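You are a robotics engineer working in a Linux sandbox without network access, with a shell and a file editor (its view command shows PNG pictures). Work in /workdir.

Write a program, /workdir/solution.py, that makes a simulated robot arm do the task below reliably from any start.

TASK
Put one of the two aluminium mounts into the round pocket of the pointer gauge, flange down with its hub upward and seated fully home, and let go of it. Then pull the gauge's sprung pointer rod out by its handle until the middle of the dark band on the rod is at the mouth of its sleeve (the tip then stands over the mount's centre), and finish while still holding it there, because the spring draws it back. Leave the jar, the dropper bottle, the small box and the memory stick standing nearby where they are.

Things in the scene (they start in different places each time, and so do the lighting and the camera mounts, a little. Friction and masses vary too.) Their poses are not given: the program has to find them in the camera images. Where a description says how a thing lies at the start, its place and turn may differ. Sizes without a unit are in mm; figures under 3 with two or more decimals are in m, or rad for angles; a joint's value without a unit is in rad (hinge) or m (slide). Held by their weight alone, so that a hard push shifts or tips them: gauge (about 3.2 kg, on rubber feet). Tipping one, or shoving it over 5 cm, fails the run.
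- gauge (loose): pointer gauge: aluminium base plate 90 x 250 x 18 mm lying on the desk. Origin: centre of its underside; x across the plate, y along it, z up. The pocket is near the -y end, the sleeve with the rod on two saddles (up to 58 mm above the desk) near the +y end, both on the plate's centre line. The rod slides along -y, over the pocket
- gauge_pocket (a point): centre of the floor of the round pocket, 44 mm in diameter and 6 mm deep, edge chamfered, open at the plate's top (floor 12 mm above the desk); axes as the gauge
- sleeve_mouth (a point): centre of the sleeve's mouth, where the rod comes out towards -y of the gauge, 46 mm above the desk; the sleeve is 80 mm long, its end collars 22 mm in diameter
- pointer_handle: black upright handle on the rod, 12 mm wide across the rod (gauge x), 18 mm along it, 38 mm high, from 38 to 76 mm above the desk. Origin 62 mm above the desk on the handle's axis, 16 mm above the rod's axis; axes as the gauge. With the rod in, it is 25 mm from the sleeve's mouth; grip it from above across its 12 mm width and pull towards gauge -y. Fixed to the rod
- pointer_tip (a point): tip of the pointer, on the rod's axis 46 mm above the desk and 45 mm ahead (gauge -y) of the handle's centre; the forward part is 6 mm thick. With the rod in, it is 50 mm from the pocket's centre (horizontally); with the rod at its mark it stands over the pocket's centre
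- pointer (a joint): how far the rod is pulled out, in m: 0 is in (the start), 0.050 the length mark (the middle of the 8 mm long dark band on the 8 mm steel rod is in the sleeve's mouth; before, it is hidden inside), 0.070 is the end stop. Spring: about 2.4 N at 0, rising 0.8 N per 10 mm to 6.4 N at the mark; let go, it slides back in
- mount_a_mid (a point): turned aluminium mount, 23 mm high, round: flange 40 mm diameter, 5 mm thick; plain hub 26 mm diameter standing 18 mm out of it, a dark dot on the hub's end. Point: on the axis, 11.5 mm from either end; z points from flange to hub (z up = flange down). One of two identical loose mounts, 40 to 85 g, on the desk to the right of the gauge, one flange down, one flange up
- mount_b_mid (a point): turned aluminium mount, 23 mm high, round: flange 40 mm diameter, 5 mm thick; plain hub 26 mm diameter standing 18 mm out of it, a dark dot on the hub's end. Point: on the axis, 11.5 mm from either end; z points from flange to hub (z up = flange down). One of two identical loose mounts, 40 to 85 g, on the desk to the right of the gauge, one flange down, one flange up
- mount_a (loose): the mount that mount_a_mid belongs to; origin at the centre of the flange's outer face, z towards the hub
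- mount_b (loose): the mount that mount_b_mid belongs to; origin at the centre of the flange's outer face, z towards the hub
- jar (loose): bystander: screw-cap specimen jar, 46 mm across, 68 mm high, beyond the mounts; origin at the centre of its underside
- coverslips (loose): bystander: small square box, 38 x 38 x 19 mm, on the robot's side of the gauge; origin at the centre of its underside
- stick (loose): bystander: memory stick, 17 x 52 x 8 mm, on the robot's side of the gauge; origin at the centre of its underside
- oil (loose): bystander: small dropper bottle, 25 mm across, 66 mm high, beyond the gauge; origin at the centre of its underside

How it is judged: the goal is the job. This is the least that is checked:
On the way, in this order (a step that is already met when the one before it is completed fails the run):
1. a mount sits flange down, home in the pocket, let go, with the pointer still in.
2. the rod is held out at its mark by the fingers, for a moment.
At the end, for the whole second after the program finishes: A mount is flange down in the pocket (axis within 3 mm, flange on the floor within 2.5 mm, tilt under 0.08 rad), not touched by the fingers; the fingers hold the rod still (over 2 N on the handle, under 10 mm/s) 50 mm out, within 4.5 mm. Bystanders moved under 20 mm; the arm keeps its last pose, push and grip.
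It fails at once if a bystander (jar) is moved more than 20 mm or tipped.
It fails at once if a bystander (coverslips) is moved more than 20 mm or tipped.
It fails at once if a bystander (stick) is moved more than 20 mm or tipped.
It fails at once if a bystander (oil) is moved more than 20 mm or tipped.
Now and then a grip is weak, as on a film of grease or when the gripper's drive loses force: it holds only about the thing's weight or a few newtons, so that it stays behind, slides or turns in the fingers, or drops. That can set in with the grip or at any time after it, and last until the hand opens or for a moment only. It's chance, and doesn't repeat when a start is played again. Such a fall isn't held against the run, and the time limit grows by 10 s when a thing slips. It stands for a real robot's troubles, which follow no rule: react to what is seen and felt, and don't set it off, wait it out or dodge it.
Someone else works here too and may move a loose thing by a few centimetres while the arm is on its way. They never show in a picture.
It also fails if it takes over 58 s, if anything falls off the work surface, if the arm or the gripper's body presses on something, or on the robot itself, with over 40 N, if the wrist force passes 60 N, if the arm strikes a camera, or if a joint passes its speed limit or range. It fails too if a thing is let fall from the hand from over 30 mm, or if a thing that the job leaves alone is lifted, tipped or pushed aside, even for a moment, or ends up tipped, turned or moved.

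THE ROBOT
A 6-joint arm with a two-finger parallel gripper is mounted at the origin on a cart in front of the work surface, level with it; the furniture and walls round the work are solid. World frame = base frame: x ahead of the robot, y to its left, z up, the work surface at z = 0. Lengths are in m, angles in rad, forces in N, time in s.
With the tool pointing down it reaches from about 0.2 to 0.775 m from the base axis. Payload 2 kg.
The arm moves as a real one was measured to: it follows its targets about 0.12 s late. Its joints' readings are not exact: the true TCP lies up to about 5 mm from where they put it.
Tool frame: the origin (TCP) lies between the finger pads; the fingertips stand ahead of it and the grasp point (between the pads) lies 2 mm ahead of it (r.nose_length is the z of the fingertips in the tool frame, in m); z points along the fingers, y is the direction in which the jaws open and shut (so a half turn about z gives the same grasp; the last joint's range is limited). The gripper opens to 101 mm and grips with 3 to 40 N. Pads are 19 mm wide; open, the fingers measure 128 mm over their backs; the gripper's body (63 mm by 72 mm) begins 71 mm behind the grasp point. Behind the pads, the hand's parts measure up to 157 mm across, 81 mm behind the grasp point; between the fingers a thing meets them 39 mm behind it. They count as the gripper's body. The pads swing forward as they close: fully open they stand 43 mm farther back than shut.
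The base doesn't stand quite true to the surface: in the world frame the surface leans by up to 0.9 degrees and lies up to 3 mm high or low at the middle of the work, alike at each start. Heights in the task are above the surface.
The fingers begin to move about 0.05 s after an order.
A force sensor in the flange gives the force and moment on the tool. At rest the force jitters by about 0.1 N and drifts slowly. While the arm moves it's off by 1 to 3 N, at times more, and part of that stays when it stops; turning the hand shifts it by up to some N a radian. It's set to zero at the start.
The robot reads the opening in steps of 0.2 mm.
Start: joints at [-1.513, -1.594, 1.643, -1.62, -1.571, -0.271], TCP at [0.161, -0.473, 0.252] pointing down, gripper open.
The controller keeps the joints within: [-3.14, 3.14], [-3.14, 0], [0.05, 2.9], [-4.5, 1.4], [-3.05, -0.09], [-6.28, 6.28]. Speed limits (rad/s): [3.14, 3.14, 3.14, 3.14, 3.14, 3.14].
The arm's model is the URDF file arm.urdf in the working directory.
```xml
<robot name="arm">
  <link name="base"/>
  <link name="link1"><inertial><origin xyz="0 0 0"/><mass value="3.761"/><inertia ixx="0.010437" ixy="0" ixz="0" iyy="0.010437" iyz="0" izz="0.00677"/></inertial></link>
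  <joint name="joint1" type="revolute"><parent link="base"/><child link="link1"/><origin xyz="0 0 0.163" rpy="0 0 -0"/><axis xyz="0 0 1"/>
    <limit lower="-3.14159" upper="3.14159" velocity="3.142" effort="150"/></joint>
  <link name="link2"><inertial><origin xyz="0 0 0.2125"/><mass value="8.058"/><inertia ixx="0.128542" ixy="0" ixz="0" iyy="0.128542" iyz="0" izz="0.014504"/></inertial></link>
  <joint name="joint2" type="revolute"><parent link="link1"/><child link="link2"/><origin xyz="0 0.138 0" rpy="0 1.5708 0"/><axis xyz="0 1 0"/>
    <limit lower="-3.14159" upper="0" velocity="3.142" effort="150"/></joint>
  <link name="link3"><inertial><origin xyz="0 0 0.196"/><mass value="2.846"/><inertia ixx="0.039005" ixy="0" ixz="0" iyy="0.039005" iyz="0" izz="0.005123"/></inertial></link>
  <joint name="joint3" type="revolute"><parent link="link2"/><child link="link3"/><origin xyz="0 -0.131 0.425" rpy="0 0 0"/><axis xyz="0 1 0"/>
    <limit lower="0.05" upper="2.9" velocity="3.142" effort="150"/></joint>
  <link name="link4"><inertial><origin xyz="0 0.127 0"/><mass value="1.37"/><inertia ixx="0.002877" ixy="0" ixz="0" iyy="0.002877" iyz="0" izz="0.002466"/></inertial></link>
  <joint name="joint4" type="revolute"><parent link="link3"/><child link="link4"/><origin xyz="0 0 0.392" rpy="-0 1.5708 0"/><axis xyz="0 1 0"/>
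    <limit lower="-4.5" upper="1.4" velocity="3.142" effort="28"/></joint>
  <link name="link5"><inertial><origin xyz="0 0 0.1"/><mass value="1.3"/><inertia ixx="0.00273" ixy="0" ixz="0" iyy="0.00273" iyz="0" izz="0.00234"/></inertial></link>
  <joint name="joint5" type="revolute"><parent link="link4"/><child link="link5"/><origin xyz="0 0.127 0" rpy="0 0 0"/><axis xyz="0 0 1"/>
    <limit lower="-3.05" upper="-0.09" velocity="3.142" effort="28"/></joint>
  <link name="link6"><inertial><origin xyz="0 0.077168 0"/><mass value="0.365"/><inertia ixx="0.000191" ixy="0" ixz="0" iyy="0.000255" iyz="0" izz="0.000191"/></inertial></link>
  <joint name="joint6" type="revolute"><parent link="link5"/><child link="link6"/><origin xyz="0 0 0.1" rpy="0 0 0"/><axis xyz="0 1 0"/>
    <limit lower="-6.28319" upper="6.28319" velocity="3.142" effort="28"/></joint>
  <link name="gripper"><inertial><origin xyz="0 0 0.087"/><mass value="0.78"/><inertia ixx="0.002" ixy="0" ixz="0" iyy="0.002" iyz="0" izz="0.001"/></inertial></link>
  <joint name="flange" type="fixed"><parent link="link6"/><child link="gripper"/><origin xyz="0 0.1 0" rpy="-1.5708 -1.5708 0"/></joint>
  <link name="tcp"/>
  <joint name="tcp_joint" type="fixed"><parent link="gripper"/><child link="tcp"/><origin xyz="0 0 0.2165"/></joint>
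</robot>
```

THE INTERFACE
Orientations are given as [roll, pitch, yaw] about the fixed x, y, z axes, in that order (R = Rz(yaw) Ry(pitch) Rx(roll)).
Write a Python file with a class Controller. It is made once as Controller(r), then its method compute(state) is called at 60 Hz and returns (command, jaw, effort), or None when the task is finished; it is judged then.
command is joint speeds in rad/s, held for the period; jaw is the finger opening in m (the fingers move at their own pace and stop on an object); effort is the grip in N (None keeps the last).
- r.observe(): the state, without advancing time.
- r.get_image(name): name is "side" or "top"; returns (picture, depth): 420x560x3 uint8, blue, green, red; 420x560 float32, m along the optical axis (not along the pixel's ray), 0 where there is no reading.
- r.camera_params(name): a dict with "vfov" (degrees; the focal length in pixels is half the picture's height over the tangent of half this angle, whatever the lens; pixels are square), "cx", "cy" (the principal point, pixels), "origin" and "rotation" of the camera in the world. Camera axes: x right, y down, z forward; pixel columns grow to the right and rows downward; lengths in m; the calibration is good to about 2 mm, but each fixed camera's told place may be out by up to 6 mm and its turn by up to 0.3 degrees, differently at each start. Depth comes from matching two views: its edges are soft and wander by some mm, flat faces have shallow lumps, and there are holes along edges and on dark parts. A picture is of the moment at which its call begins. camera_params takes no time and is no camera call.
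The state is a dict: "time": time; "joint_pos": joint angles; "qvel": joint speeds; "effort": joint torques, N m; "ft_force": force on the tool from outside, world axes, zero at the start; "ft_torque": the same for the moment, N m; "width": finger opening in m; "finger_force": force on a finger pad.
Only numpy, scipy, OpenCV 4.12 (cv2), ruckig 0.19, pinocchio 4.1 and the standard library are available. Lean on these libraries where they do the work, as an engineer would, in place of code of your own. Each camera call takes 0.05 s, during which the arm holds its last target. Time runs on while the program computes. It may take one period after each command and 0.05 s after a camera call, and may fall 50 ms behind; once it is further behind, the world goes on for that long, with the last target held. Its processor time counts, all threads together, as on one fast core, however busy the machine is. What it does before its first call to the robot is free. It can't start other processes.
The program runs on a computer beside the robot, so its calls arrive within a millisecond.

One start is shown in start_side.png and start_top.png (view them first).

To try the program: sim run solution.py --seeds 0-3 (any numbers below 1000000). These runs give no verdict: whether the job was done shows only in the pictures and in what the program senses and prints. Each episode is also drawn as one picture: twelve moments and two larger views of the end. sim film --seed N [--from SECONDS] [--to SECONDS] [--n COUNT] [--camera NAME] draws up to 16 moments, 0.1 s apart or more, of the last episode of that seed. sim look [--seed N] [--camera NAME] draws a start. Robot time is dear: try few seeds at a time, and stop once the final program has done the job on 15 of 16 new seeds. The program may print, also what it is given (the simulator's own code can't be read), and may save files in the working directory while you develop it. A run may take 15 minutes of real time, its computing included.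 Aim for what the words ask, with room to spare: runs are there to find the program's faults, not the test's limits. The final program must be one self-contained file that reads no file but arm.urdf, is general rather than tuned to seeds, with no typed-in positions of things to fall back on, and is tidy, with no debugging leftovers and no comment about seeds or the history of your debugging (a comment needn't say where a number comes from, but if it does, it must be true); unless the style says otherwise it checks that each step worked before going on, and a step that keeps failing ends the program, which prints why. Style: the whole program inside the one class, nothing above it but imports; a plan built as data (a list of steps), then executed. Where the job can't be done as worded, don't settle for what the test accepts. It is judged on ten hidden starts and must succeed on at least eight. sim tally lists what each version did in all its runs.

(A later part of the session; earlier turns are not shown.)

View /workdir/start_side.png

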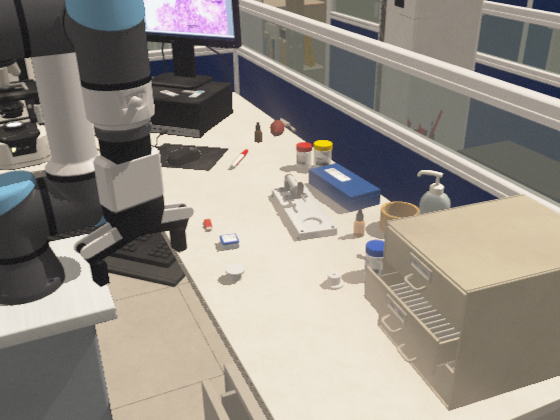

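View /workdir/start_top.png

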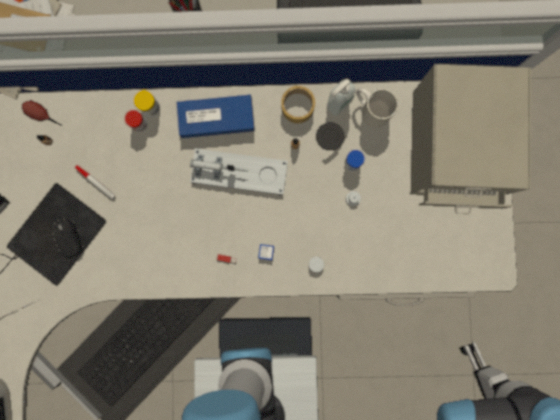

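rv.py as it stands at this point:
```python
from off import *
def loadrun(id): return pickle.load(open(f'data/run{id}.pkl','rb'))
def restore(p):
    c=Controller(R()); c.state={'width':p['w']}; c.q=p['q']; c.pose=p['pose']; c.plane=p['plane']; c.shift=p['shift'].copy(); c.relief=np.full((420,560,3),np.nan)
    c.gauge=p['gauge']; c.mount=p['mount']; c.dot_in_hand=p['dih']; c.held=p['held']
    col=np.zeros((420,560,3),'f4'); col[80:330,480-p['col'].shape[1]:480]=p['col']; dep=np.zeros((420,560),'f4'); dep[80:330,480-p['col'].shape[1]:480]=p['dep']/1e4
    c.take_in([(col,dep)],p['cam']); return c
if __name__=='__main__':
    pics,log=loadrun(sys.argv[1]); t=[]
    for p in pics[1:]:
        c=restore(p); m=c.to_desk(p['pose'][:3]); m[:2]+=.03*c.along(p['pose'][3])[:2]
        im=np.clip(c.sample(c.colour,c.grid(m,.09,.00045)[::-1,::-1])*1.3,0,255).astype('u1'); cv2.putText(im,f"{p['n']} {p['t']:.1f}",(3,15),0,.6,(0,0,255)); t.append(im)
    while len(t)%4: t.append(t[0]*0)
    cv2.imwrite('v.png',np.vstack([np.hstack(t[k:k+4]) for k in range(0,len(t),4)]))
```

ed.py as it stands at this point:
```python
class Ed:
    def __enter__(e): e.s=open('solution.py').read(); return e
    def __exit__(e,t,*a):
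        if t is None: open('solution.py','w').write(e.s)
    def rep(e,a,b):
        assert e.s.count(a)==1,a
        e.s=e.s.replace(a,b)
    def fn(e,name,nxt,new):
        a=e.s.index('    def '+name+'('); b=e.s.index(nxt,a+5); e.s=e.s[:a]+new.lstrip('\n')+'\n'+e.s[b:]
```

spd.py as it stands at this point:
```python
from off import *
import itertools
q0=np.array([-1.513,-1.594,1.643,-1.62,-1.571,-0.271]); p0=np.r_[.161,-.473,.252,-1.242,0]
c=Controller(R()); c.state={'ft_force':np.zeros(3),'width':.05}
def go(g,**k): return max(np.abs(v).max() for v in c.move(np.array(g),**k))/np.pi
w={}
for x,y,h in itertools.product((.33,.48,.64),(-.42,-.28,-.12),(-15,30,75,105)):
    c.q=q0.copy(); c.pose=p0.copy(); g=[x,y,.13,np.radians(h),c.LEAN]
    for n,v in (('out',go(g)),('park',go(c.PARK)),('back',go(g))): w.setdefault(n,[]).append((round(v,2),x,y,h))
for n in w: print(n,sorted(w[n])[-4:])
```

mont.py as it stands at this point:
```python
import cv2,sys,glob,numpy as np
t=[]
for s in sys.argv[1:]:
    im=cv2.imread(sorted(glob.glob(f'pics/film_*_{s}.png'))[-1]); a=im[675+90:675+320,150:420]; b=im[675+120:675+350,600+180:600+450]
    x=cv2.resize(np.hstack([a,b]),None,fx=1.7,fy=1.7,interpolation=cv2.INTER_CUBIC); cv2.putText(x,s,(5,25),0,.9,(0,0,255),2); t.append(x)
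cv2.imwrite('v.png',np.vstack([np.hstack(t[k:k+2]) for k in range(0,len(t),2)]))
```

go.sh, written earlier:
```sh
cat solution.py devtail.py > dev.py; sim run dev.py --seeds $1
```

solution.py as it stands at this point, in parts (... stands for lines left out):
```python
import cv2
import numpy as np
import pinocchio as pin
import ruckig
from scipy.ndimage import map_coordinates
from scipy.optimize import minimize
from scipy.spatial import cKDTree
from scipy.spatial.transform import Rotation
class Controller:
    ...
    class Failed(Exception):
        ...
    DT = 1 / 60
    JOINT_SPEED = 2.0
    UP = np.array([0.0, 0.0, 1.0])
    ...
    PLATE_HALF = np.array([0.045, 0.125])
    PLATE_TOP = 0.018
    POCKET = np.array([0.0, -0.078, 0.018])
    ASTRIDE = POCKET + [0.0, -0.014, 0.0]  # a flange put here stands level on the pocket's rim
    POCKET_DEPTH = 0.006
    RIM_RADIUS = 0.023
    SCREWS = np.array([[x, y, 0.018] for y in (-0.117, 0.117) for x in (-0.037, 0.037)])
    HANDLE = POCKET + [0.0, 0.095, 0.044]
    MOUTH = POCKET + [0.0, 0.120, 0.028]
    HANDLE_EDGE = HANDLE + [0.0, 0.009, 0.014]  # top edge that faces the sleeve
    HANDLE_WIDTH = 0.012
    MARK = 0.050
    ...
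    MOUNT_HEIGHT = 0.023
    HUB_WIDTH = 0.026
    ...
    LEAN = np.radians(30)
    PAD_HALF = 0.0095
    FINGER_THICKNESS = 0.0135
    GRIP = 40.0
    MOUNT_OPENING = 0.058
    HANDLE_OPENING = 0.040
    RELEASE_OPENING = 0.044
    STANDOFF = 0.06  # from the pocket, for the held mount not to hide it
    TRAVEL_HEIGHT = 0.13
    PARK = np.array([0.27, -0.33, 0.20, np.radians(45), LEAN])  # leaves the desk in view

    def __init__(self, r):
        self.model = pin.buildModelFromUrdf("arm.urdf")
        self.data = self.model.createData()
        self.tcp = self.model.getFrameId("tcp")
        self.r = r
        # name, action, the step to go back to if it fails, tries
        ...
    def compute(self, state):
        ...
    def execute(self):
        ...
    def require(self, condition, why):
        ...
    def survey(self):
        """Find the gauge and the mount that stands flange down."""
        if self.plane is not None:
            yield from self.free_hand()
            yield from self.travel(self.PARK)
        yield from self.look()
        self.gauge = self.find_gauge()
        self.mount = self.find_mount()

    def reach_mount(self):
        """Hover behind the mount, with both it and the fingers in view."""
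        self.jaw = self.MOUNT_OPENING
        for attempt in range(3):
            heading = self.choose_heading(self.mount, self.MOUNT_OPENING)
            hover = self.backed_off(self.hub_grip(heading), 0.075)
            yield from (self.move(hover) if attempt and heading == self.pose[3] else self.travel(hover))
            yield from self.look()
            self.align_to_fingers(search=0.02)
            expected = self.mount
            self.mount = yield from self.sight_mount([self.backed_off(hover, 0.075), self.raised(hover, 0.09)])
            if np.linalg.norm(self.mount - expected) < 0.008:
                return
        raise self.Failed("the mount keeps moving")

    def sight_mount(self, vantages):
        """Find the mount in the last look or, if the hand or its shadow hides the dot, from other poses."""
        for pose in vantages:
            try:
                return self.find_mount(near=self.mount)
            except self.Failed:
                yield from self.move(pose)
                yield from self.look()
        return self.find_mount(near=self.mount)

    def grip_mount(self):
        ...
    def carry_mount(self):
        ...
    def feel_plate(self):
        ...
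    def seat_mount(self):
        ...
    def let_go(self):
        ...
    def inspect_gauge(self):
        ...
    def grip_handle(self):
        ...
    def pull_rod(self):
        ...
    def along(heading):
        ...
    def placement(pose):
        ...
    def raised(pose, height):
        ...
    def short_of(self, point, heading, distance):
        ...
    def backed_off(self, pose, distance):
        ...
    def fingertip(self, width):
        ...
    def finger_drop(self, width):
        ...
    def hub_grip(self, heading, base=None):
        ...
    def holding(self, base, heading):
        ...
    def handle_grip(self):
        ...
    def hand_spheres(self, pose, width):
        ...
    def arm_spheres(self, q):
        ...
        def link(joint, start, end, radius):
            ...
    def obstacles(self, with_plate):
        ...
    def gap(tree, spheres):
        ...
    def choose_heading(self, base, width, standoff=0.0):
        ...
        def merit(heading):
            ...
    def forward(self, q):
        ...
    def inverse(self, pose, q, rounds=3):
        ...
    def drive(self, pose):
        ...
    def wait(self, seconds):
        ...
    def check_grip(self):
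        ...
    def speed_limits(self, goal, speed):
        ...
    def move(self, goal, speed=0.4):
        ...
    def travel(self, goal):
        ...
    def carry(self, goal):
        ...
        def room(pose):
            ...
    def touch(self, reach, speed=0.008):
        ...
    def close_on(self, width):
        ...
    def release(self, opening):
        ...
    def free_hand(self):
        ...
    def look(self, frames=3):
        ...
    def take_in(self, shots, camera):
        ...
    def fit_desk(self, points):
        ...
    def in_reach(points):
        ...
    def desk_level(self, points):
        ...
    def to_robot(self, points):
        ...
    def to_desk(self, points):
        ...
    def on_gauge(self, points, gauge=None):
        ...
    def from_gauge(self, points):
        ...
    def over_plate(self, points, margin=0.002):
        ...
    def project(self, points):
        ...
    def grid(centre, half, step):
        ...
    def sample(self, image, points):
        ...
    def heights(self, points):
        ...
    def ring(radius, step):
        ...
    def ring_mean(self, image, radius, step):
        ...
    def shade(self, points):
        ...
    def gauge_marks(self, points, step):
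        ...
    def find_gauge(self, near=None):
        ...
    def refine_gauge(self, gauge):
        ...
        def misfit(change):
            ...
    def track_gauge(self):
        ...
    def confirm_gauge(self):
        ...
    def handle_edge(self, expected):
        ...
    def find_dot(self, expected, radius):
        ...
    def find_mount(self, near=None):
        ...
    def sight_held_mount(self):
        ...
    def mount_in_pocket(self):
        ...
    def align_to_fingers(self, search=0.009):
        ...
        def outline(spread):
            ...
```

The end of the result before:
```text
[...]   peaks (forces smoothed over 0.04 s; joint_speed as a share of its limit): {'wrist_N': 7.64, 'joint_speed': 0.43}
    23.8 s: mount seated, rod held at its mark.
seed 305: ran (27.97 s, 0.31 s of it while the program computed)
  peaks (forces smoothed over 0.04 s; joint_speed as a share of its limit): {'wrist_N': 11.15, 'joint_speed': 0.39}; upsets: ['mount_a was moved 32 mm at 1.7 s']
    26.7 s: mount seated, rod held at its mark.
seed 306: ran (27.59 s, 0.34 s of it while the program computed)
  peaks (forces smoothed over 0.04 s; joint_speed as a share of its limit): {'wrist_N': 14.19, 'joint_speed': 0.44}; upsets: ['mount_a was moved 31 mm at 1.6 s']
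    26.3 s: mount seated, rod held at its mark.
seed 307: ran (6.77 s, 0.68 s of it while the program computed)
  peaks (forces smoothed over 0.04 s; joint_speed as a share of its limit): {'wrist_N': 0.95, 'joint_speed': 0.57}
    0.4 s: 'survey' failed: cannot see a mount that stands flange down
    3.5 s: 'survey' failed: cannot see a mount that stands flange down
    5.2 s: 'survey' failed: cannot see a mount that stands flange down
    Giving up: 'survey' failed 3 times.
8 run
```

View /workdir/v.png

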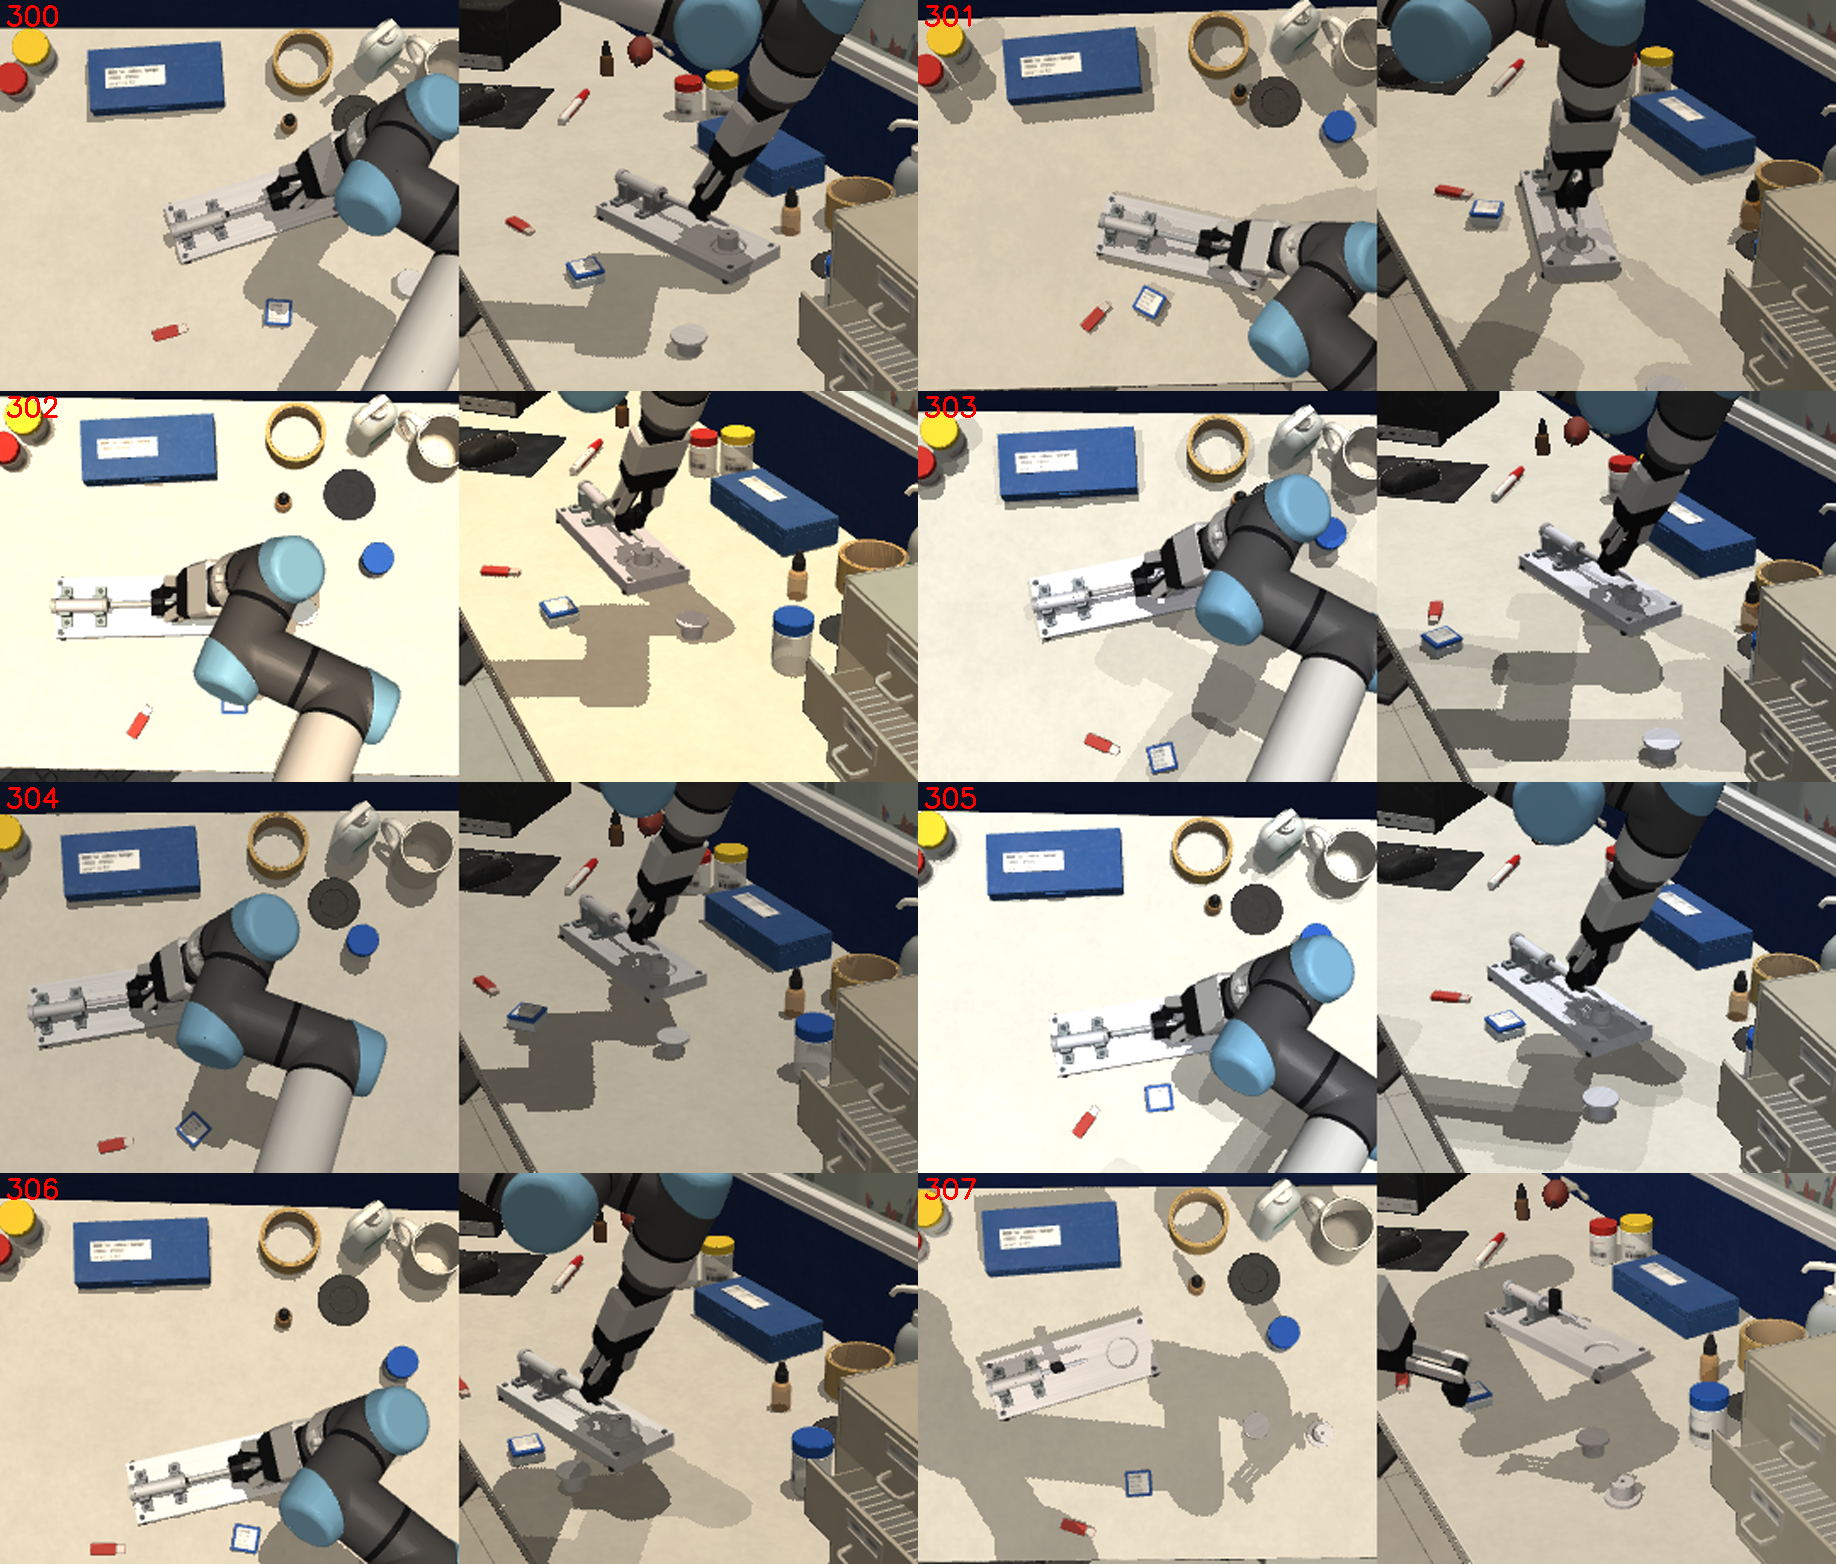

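```bash
cd /workdir; sh go.sh 307 | grep ID; sh go.sh 300
```

```text
    ID 43143
seed 300: ran (27.96 s, 0.57 s of it while the program computed)
  peaks (forces smoothed over 0.04 s; joint_speed as a share of its limit): {'wrist_N': 8.8, 'joint_speed': 0.48}; upsets: ['mount_a was moved 15 mm at 1.9 s']
  printed:
    ID 40685
      0.4 OK survey hd -71 w 100.1 gauge [ 0.5884 -0.0495  0.3048] mount [ 0.4438 -0.3355  0.    ]
      3.7   shift [ 3.   0.5 -3.3]
      5.8   shift [ 2.5  0.  -3.3]
      5.8 OK reach mount hd 90 w 58.0
      7.8   touch 16.3 after 7.5
      8.7   shift [3.5 1.  1.2]
     10.0 OK grip mount hd 90 w 23.2
     12.4   shift [4.5 1.  1.2]
     12.4   gauge d [-0.1 -0.1 -5.5]
     12.4   dot None
     12.4 OK carry mount hd 75 w 23.1
     15.2   touch 49.9 after 15.4
     16.2   shift [ 4.5 -0.   1.8]
     16.2   dot None
     16.2 OK feel plate hd 75 w 23.1
     17.6   touch 43.9 after 7.5
     17.6 OK seat mount hd 75 w 23.1
     17.8 OK let go hd 75 w 42.8
     19.5   gauge d [ 0.1  0.3 -2.9]
     19.5   dot [ 0.1 -0.9]
     19.5 OK inspect gauge hd 75 w 44.1 gauge [ 0.5884 -0.0495  0.3048] mount [ 0.4304 -0.3421  0.    ]
     21.3   shift [2.5 1.5 1.8]
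     22.3   shift [3.5 1.5 1.8]
     23.6 OK grip handle hd 107 w 10.6
     24.1   rod -0.4
     25.9   rod 48.1
     26.7   rod 49.0
     26.7 OK pull rod hd 107 w 10.6
    26.7 s: mount seated, rod held at its mark.
seed 300 drawn, picture: /workdir/pics/film_56_300.png
1 run
```

```bash
cd /workdir; python3 rv.py 40685; mv v.png v2.png; python3 - <<'E'
from rv import *
P,l=loadrun(43143); t=[]
for p in P:
    c=restore(p); c.gauge=c.find_gauge(); r,m=trace(c.find_mount)
    raw=(m['darkest']-m['shade']-.5*(m['brightest']-m['darkest']))*(m['rise']>.008)*(m['rise']<.033)*(m['points'][...,1]<-.25)*(m['points'][...,1]>-.45)*(m['points'][...,0]<.66)*(m['points'][...,0]>.3)
    ce=np.unravel_index(raw.argmax(),raw.shape)
    print(m['points'][ce],raw[ce],[(n,float(m[n][ce])) for n in('rise','grey','crowded','blue')],m['colour'][ce])
    t.append(np.clip(c.sample(c.colour,c.grid(np.array([.52,-.29,.023]),.1,.0004)[::-1,::-1]),0,255).astype('u1'))
cv2.imwrite('v.png',np.hstack(t))
E
```

View /workdir/v.png

View /workdir/v2.png

```text
[ 0.0995 -0.5705  0.023 ] 0.0 [('rise', -1.0), ('grey', 0.0), ('crowded', 0.0), ('blue', 0.0)] [0. 0. 0.]
[ 0.0995 -0.5705  0.023 ] 0.0 [('rise', -1.0), ('grey', 0.0), ('crowded', 0.0), ('blue', 0.0)] [0. 0. 0.]
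[ 0.0995 -0.5705  0.023 ] 0.0 [('rise', -1.0), ('grey', 0.0), ('crowded', 0.0), ('blue', 0.0)] [0. 0. 0.]
```

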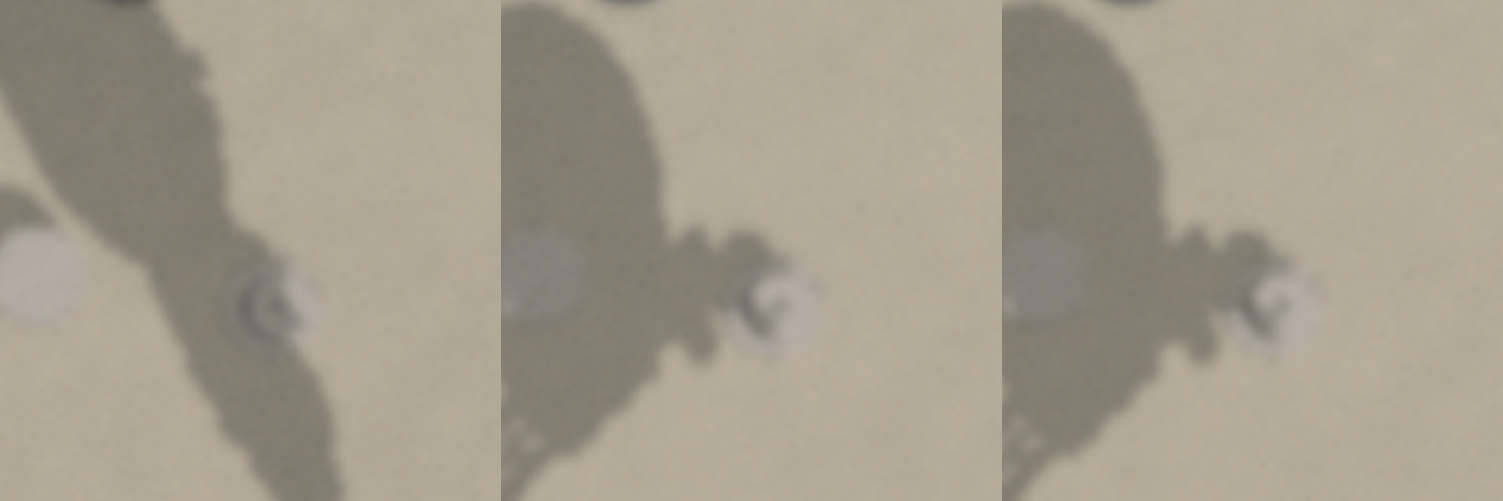

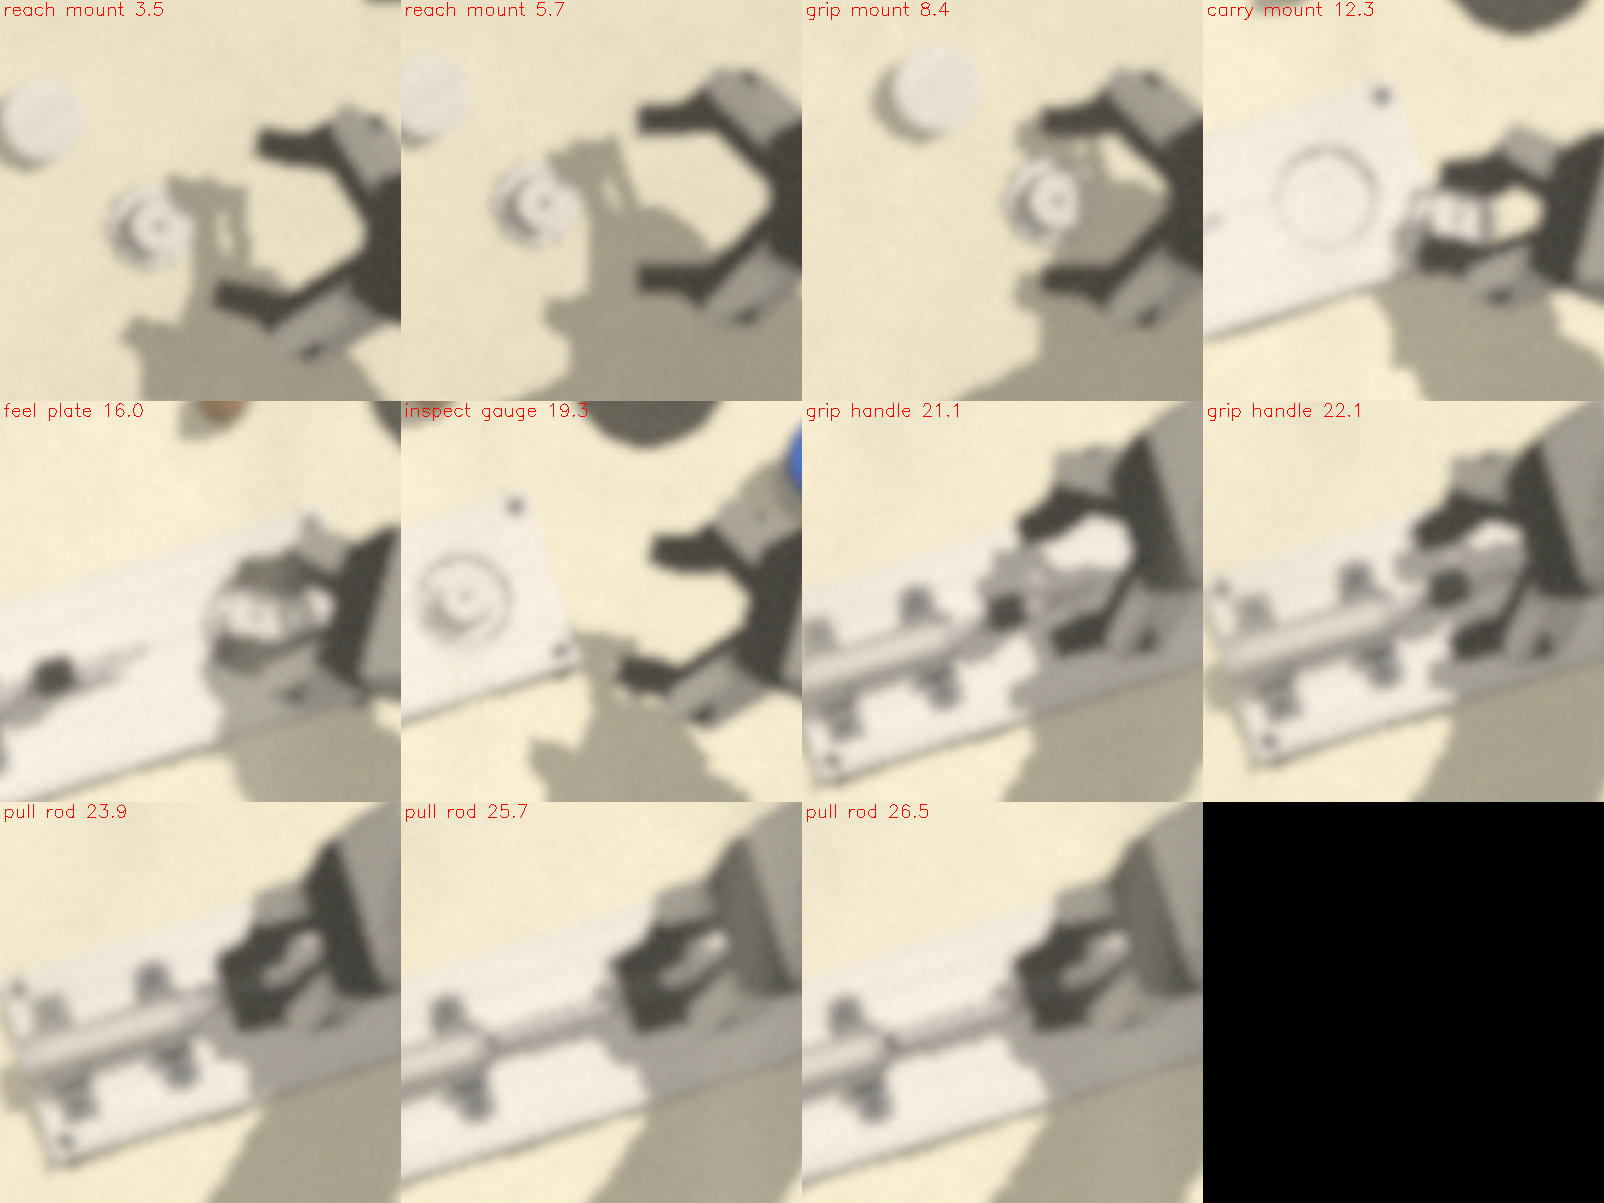

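```bash
cd /workdir; python3 - <<'E'
from rv import *
for id in (40685,39961):
  for p in loadrun(id)[0]:
    if p['held']==.026:
        c=restore(p); c.align_to_fingers(); fr=c.placement(c.pose); e=c.to_desk(fr.act(c.dot_in_hand)); d,l=trace(c.find_dot,e,.007); s=l['contrast'].copy(); o=[]
        for _ in range(3):
            ij=np.unravel_index(s.argmax(),s.shape); o.append(f"{s[ij]:.3f}@{((l['points'][ij]-e)[:2]*1e3).round(1)}"); s[np.linalg.norm(l['points']-l['points'][ij],axis=2)<.003]=0
        print(id,p['n'],*o)
E
ls pics/*_300.png
```

```text
40685 carry mount 0.012@[0.5 0.5] -0.000@[-15. -15.] 0.000@[-15. -15.]
40685 feel plate 0.010@[ 0.5 -0.5] 0.002@[ 0.  -3.5] -0.000@[-15. -15.]
39961 carry mount 0.012@[ 0.  -0.5] 0.002@[-6. -3.] -0.000@[-15. -15.]
39961 feel plate -0.000@[-15. -15.] 0.000@[-15. -15.] 0.000@[-15. -15.]
pics/film_54_300.png
pics/film_56_300.png
```

```bash
cd /workdir; python3 - <<'E'
from ed import Ed
with Ed() as e:
    e.rep('''    PARK = np.array([0.27, -0.33, 0.20, np.radians(45), LEAN])  # leaves the desk in view
''','''    # Poses that leave the desk in view, each with the arm's shadow in another place.
    PARKS = np.array([[0.27, -0.33, 0.20, np.radians(45), LEAN],
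                      [0.22, -0.40, 0.32, np.radians(20), LEAN],
                      [0.25, -0.50, 0.14, 0.0, LEAN]])
''')
    e.rep("self.travel(self.PARK)","self.travel(self.PARKS[0])")
    e.rep("        self.mount = self.find_mount()\n","        self.mount = yield from self.sight_mount(self.PARKS[1:])\n")
    e.rep('''            self.mount = yield from self.sight_mount([self.backed_off(hover, 0.075), self.raised(hover, 0.09)])
''','''            vantages = [self.backed_off(hover, 0.075), self.raised(hover, 0.09)]
            self.mount = yield from self.sight_mount(vantages, near=expected)
''')
    e.rep("def sight_mount(self, vantages):","def sight_mount(self, vantages, near=None):")
    e.s=e.s.replace("self.find_mount(near=self.mount)","self.find_mount(near)")
E
sed -i 's/c.PARK)/c.PARKS[0])/; s/(.park.,go(c.PARKS\[0\]))/("park",max(go(p) for p in c.PARKS))/' spd.py; python3 spd.py | cut -c1-130; sim run solution.py --seeds 307 | grep -v drawn
```

```text
out [(np.float64(0.53), 0.33, -0.42, 75), (np.float64(0.53), 0.33, -0.28, 30), (np.float64(0.54), 0.33, -0.42, 30), (np.float64(8.
park [(np.float64(0.64), 0.64, -0.42, -15), (np.float64(0.64), 0.64, -0.28, -15), (np.float64(0.64), 0.64, -0.12, -15), (np.float6
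back [(np.float64(0.57), 0.48, -0.12, -15), (np.float64(0.57), 0.64, -0.12, -15), (np.float64(0.61), 0.48, -0.28, -15), (np.float6
seed 307: ran (25.8 s, 0.4 s of it while the program computed)
  peaks (forces smoothed over 0.04 s; joint_speed as a share of its limit): {'wrist_N': 9.23, 'joint_speed': 0.63}
  printed:
    24.5 s: mount seated, rod held at its mark.
1 run
```

```bash
cd /workdir; sed -i 's/\[0.25, -0.50, 0.14, 0.0, LEAN\]/[0.22, -0.45, 0.14, 0.0, LEAN]/' solution.py; md5sum solution.py; sim run solution.py --seeds 400-407 | grep -v -e drawn -e printed; python3 mont.py $(seq 400 407)
```

View /workdir/v.png

```text
008ce45bea1a7b4fe6df42b45d8f6ca0  solution.py
seed 400: ran (24.67 s, 0.36 s of it while the program computed)
  peaks (forces smoothed over 0.04 s; joint_speed as a share of its limit): {'wrist_N': 7.89, 'joint_speed': 0.46}
    23.4 s: mount seated, rod held at its mark.
seed 401: ran (19.81 s, 0.97 s of it while the program computed)
  peaks (forces smoothed over 0.04 s; joint_speed as a share of its limit): {'wrist_N': 1.21, 'joint_speed': 0.45}; upsets: ['mount_a was moved 19 mm at 2.0 s']
    5.7 s: 'reach mount' failed: no room for the hand
    10.0 s: 'reach mount' failed: no room for the hand
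    14.2 s: 'reach mount' failed: no room for the hand
    18.5 s: 'reach mount' failed: no room for the hand
    Giving up: 'reach mount' failed 4 times.
seed 402: ran (26.56 s, 0.29 s of it while the program computed)
  peaks (forces smoothed over 0.04 s; joint_speed as a share of its limit): {'wrist_N': 7.85, 'joint_speed': 0.39}; upsets: ['mount_a was moved 20 mm at 1.5 s']
    25.3 s: mount seated, rod held at its mark.
seed 403: ran (27.39 s, 0.29 s of it while the program computed)
  peaks (forces smoothed over 0.04 s; joint_speed as a share of its limit): {'wrist_N': 6.99, 'joint_speed': 0.46}; upsets: ['mount_a was moved 28 mm at 1.9 s']
    26.1 s: mount seated, rod held at its mark.
seed 404: ran (25.59 s, 0.44 s of it while the program computed)
  peaks (forces smoothed over 0.04 s; joint_speed as a share of its limit): {'wrist_N': 8.4, 'joint_speed': 0.47}; upsets: ['mount_a was moved 27 mm at 2.0 s']
    24.3 s: mount seated, rod held at its mark.
seed 405: ran (24.88 s, 0.42 s of it while the program computed)
  peaks (forces smoothed over 0.04 s; joint_speed as a share of its limit): {'wrist_N': 14.32, 'joint_speed': 0.39}
    23.6 s: mount seated, rod held at its mark.
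seed 406: ran (24.63 s, 0.35 s of it while the program computed)
  peaks (forces smoothed over 0.04 s; joint_speed as a share of its limit): {'wrist_N': 7.85, 'joint_speed': 0.42}
    23.3 s: mount seated, rod held at its mark.
seed 407: ran (24.03 s, 0.38 s of it while the program computed)
  peaks (forces smoothed over 0.04 s; joint_speed as a share of its limit): {'wrist_N': 7.33, 'joint_speed': 0.45}
    22.7 s: mount seated, rod held at its mark.
8 run
```

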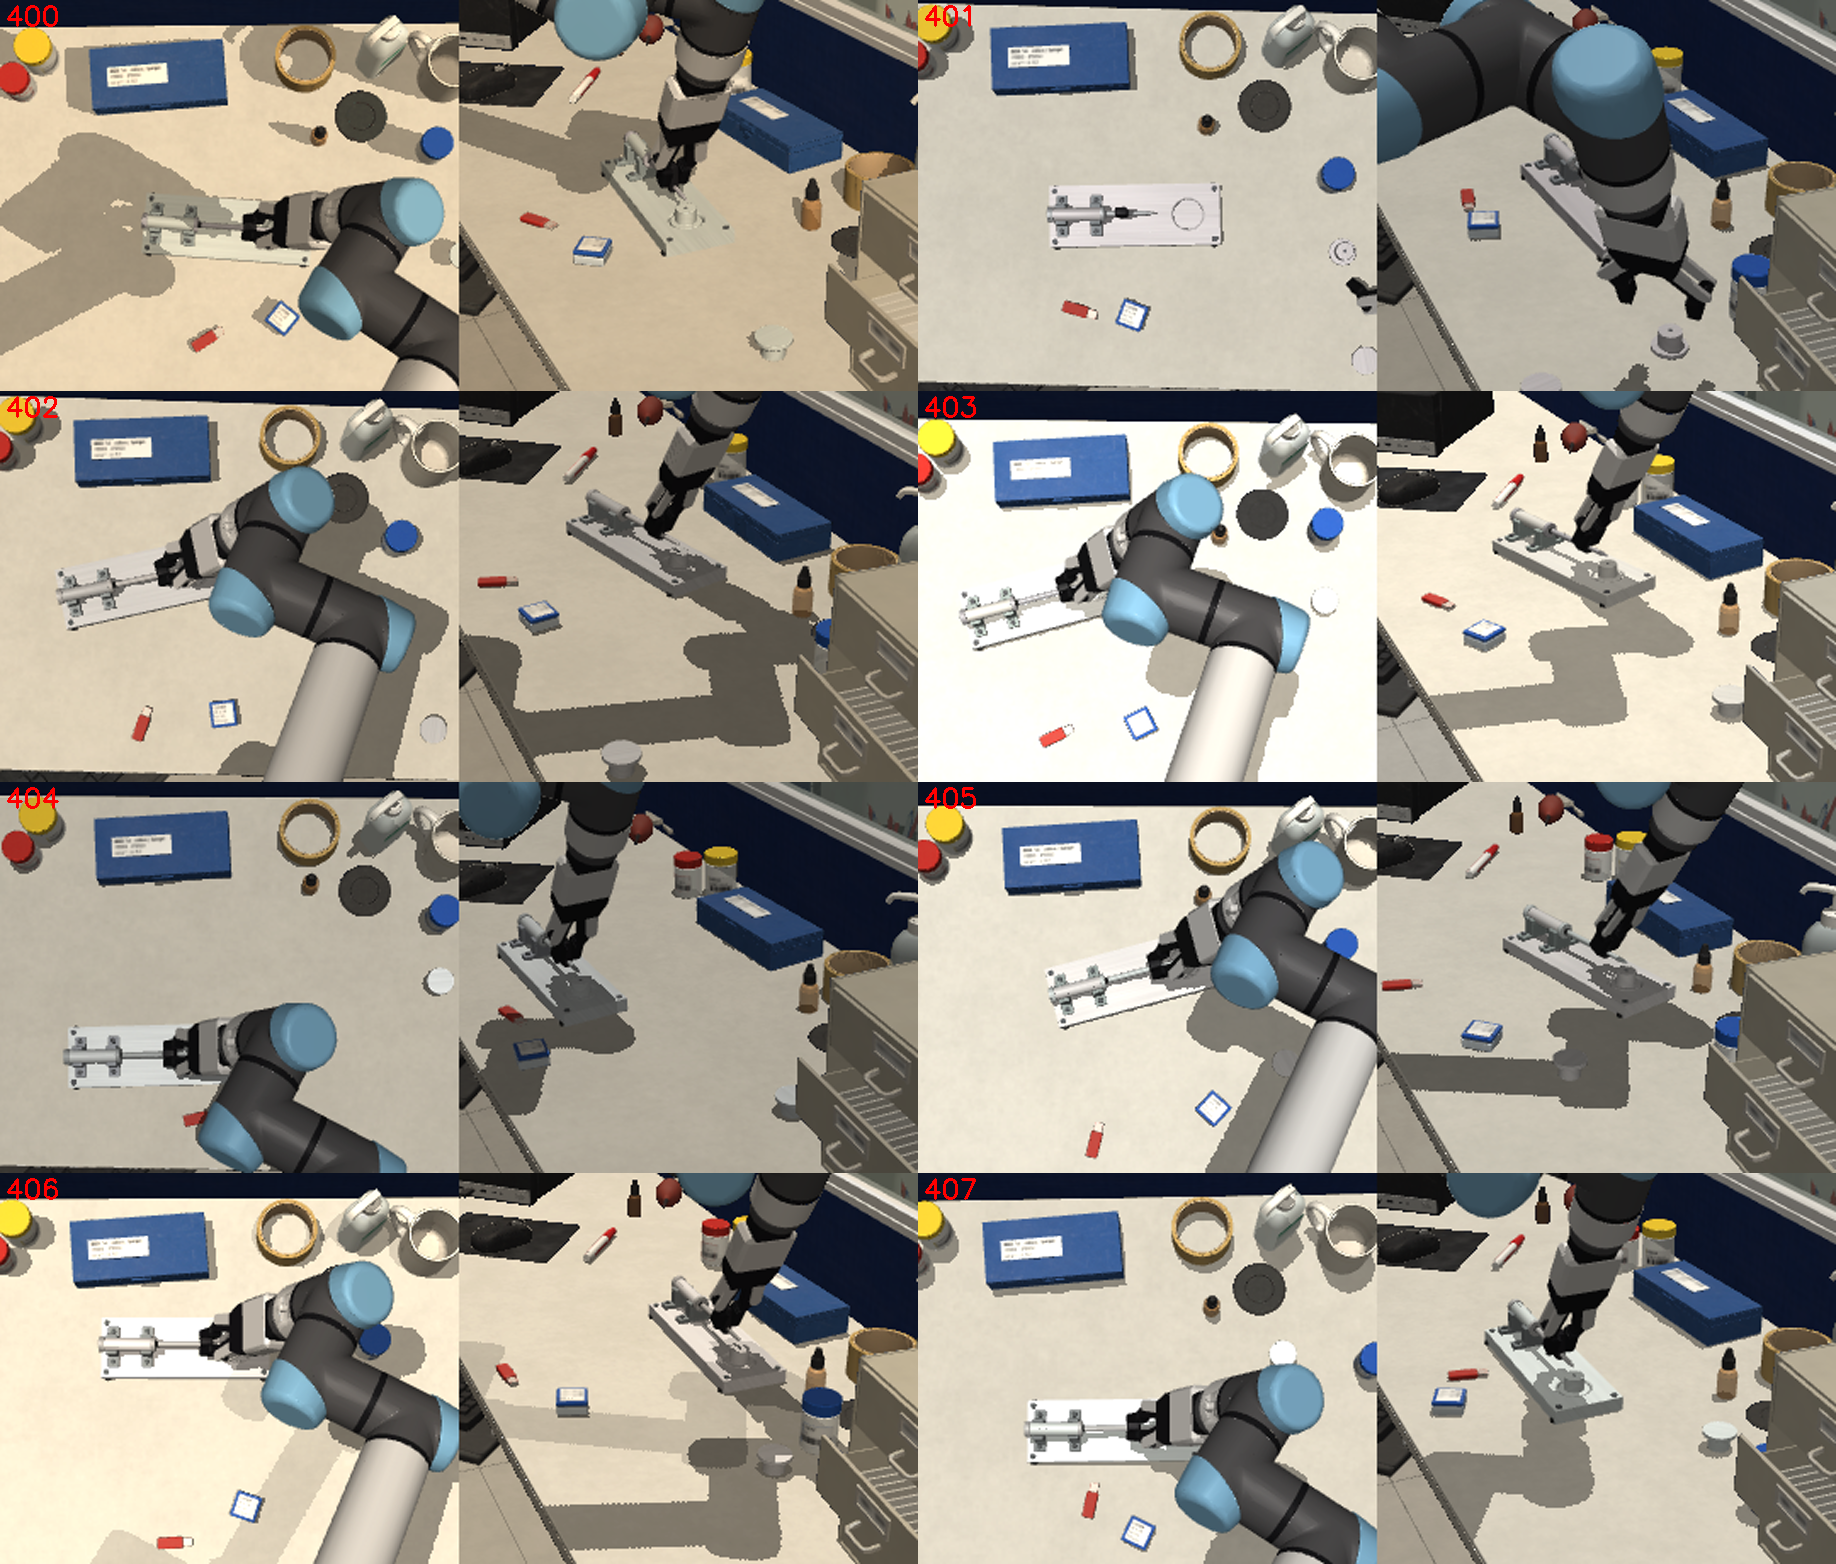

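```bash
cd /workdir; sh go.sh 401 | tee o.txt; id=$(grep ID o.txt | awk '{print $2}'); python3 rv.py $id; python3 - $id <<'E'
from rv import *
P,l=loadrun(sys.argv[1])
for p in P[:5]:
    c=restore(p)
    if c.gauge is None: continue
    r,m=trace(c.find_mount,c.mount); s=m['score'].copy(); print(p['n'],p['t'],c.mount.round(3),r)
    for _ in range(2):
        ce=np.unravel_index(s.argmax(),s.shape); print('   ',m['points'][ce].round(3),s[ce].round(3),m['rise'][ce].round(3)); cv2.circle(s,(int(ce[1]),int(ce[0])),6,0,-1)
E
```

View /workdir/v.png

```text
seed 401: ran (27.32 s, 0.47 s of it while the program computed)
  peaks (forces smoothed over 0.04 s; joint_speed as a share of its limit): {'wrist_N': 8.88, 'joint_speed': 0.45}; upsets: ['mount_a was moved 19 mm at 2.0 s']
  printed:
    ID 43690
      0.4 OK survey hd -71 w 100.1 gauge [ 0.5595 -0.0245  0.0467] mount [ 0.5025 -0.3176 -0.    ]
      3.6   shift [ 2.5  0.5 -0.8]
      5.8   shift [ 3.   0.  -0.8]
      5.8 OK reach mount hd 45 w 58.0
      7.6   touch 16.3 after 6.3
      8.4   shift [3.5 0.5 4.9]
      9.7 OK grip mount hd 45 w 23.2
     11.8   shift [ 3.5 -0.   4.9]
     11.8   gauge d [ -0.8   0.4 -10.6]
     11.8   dot [-0.4 -0.5]
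     11.8 OK carry mount hd 60 w 23.1
     14.7   touch 50.0 after 16.1
     15.6   shift [ 4.  -0.   4.8]
     15.6   dot [-0.5  0.5]
     15.6 OK feel plate hd 60 w 23.1
     17.0   touch 44.0 after 7.5
     17.0 OK seat mount hd 60 w 23.1
     17.2 OK let go hd 60 w 42.8
     18.9   gauge d [ 0.3 -0.1  0.4]
     18.9   dot [ 0.3 -0.4]
     18.9 OK inspect gauge hd 60 w 44.1 gauge [ 0.5595 -0.0245  0.0467] mount [ 0.5144 -0.3332  0.    ]
     20.7   shift [2.5 0.5 4.8]
     21.7   shift [3.5 0.5 4.8]
     23.0 OK grip handle hd 93 w 10.6
     23.4   rod 1.0
     25.2   rod 48.7
     26.0   rod 51.1
     26.0 OK pull rod hd 93 w 10.6
    26.0 s: mount seated, rod held at its mark.
seed 401 drawn, picture: /workdir/pics/film_66_401.png
1 run
reach mount 3.375 [ 0.502 -0.318 -0.   ] [ 5.15169773e-01 -3.33600535e-01 -3.46944695e-18]
    [ 0.514 -0.334  0.023] 0.061 0.017
    [ 0.393 -0.427  0.023] 0.0 -1.0
reach mount 5.6083 [ 0.515 -0.334 -0.   ] [ 0.51441945 -0.33318612  0.        ]
    [ 0.515 -0.334  0.023] 0.056 0.018
    [ 0.406 -0.443  0.023] -0.0 -1.0
grip mount 8.2083 [ 0.514 -0.333  0.   ] cannot see a mount that stands flange down
    [ 0.405 -0.443  0.023] -0.0 -1.0
    [ 0.405 -0.443  0.023] 0.0 -1.0
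carry mount 11.5917 [ 0.514 -0.333  0.   ] [ 0.53979749 -0.44328058  0.        ]
    [ 0.538 -0.443  0.023] 0.136 0.027
    [ 0.405 -0.443  0.023] -0.0 -1.0
```

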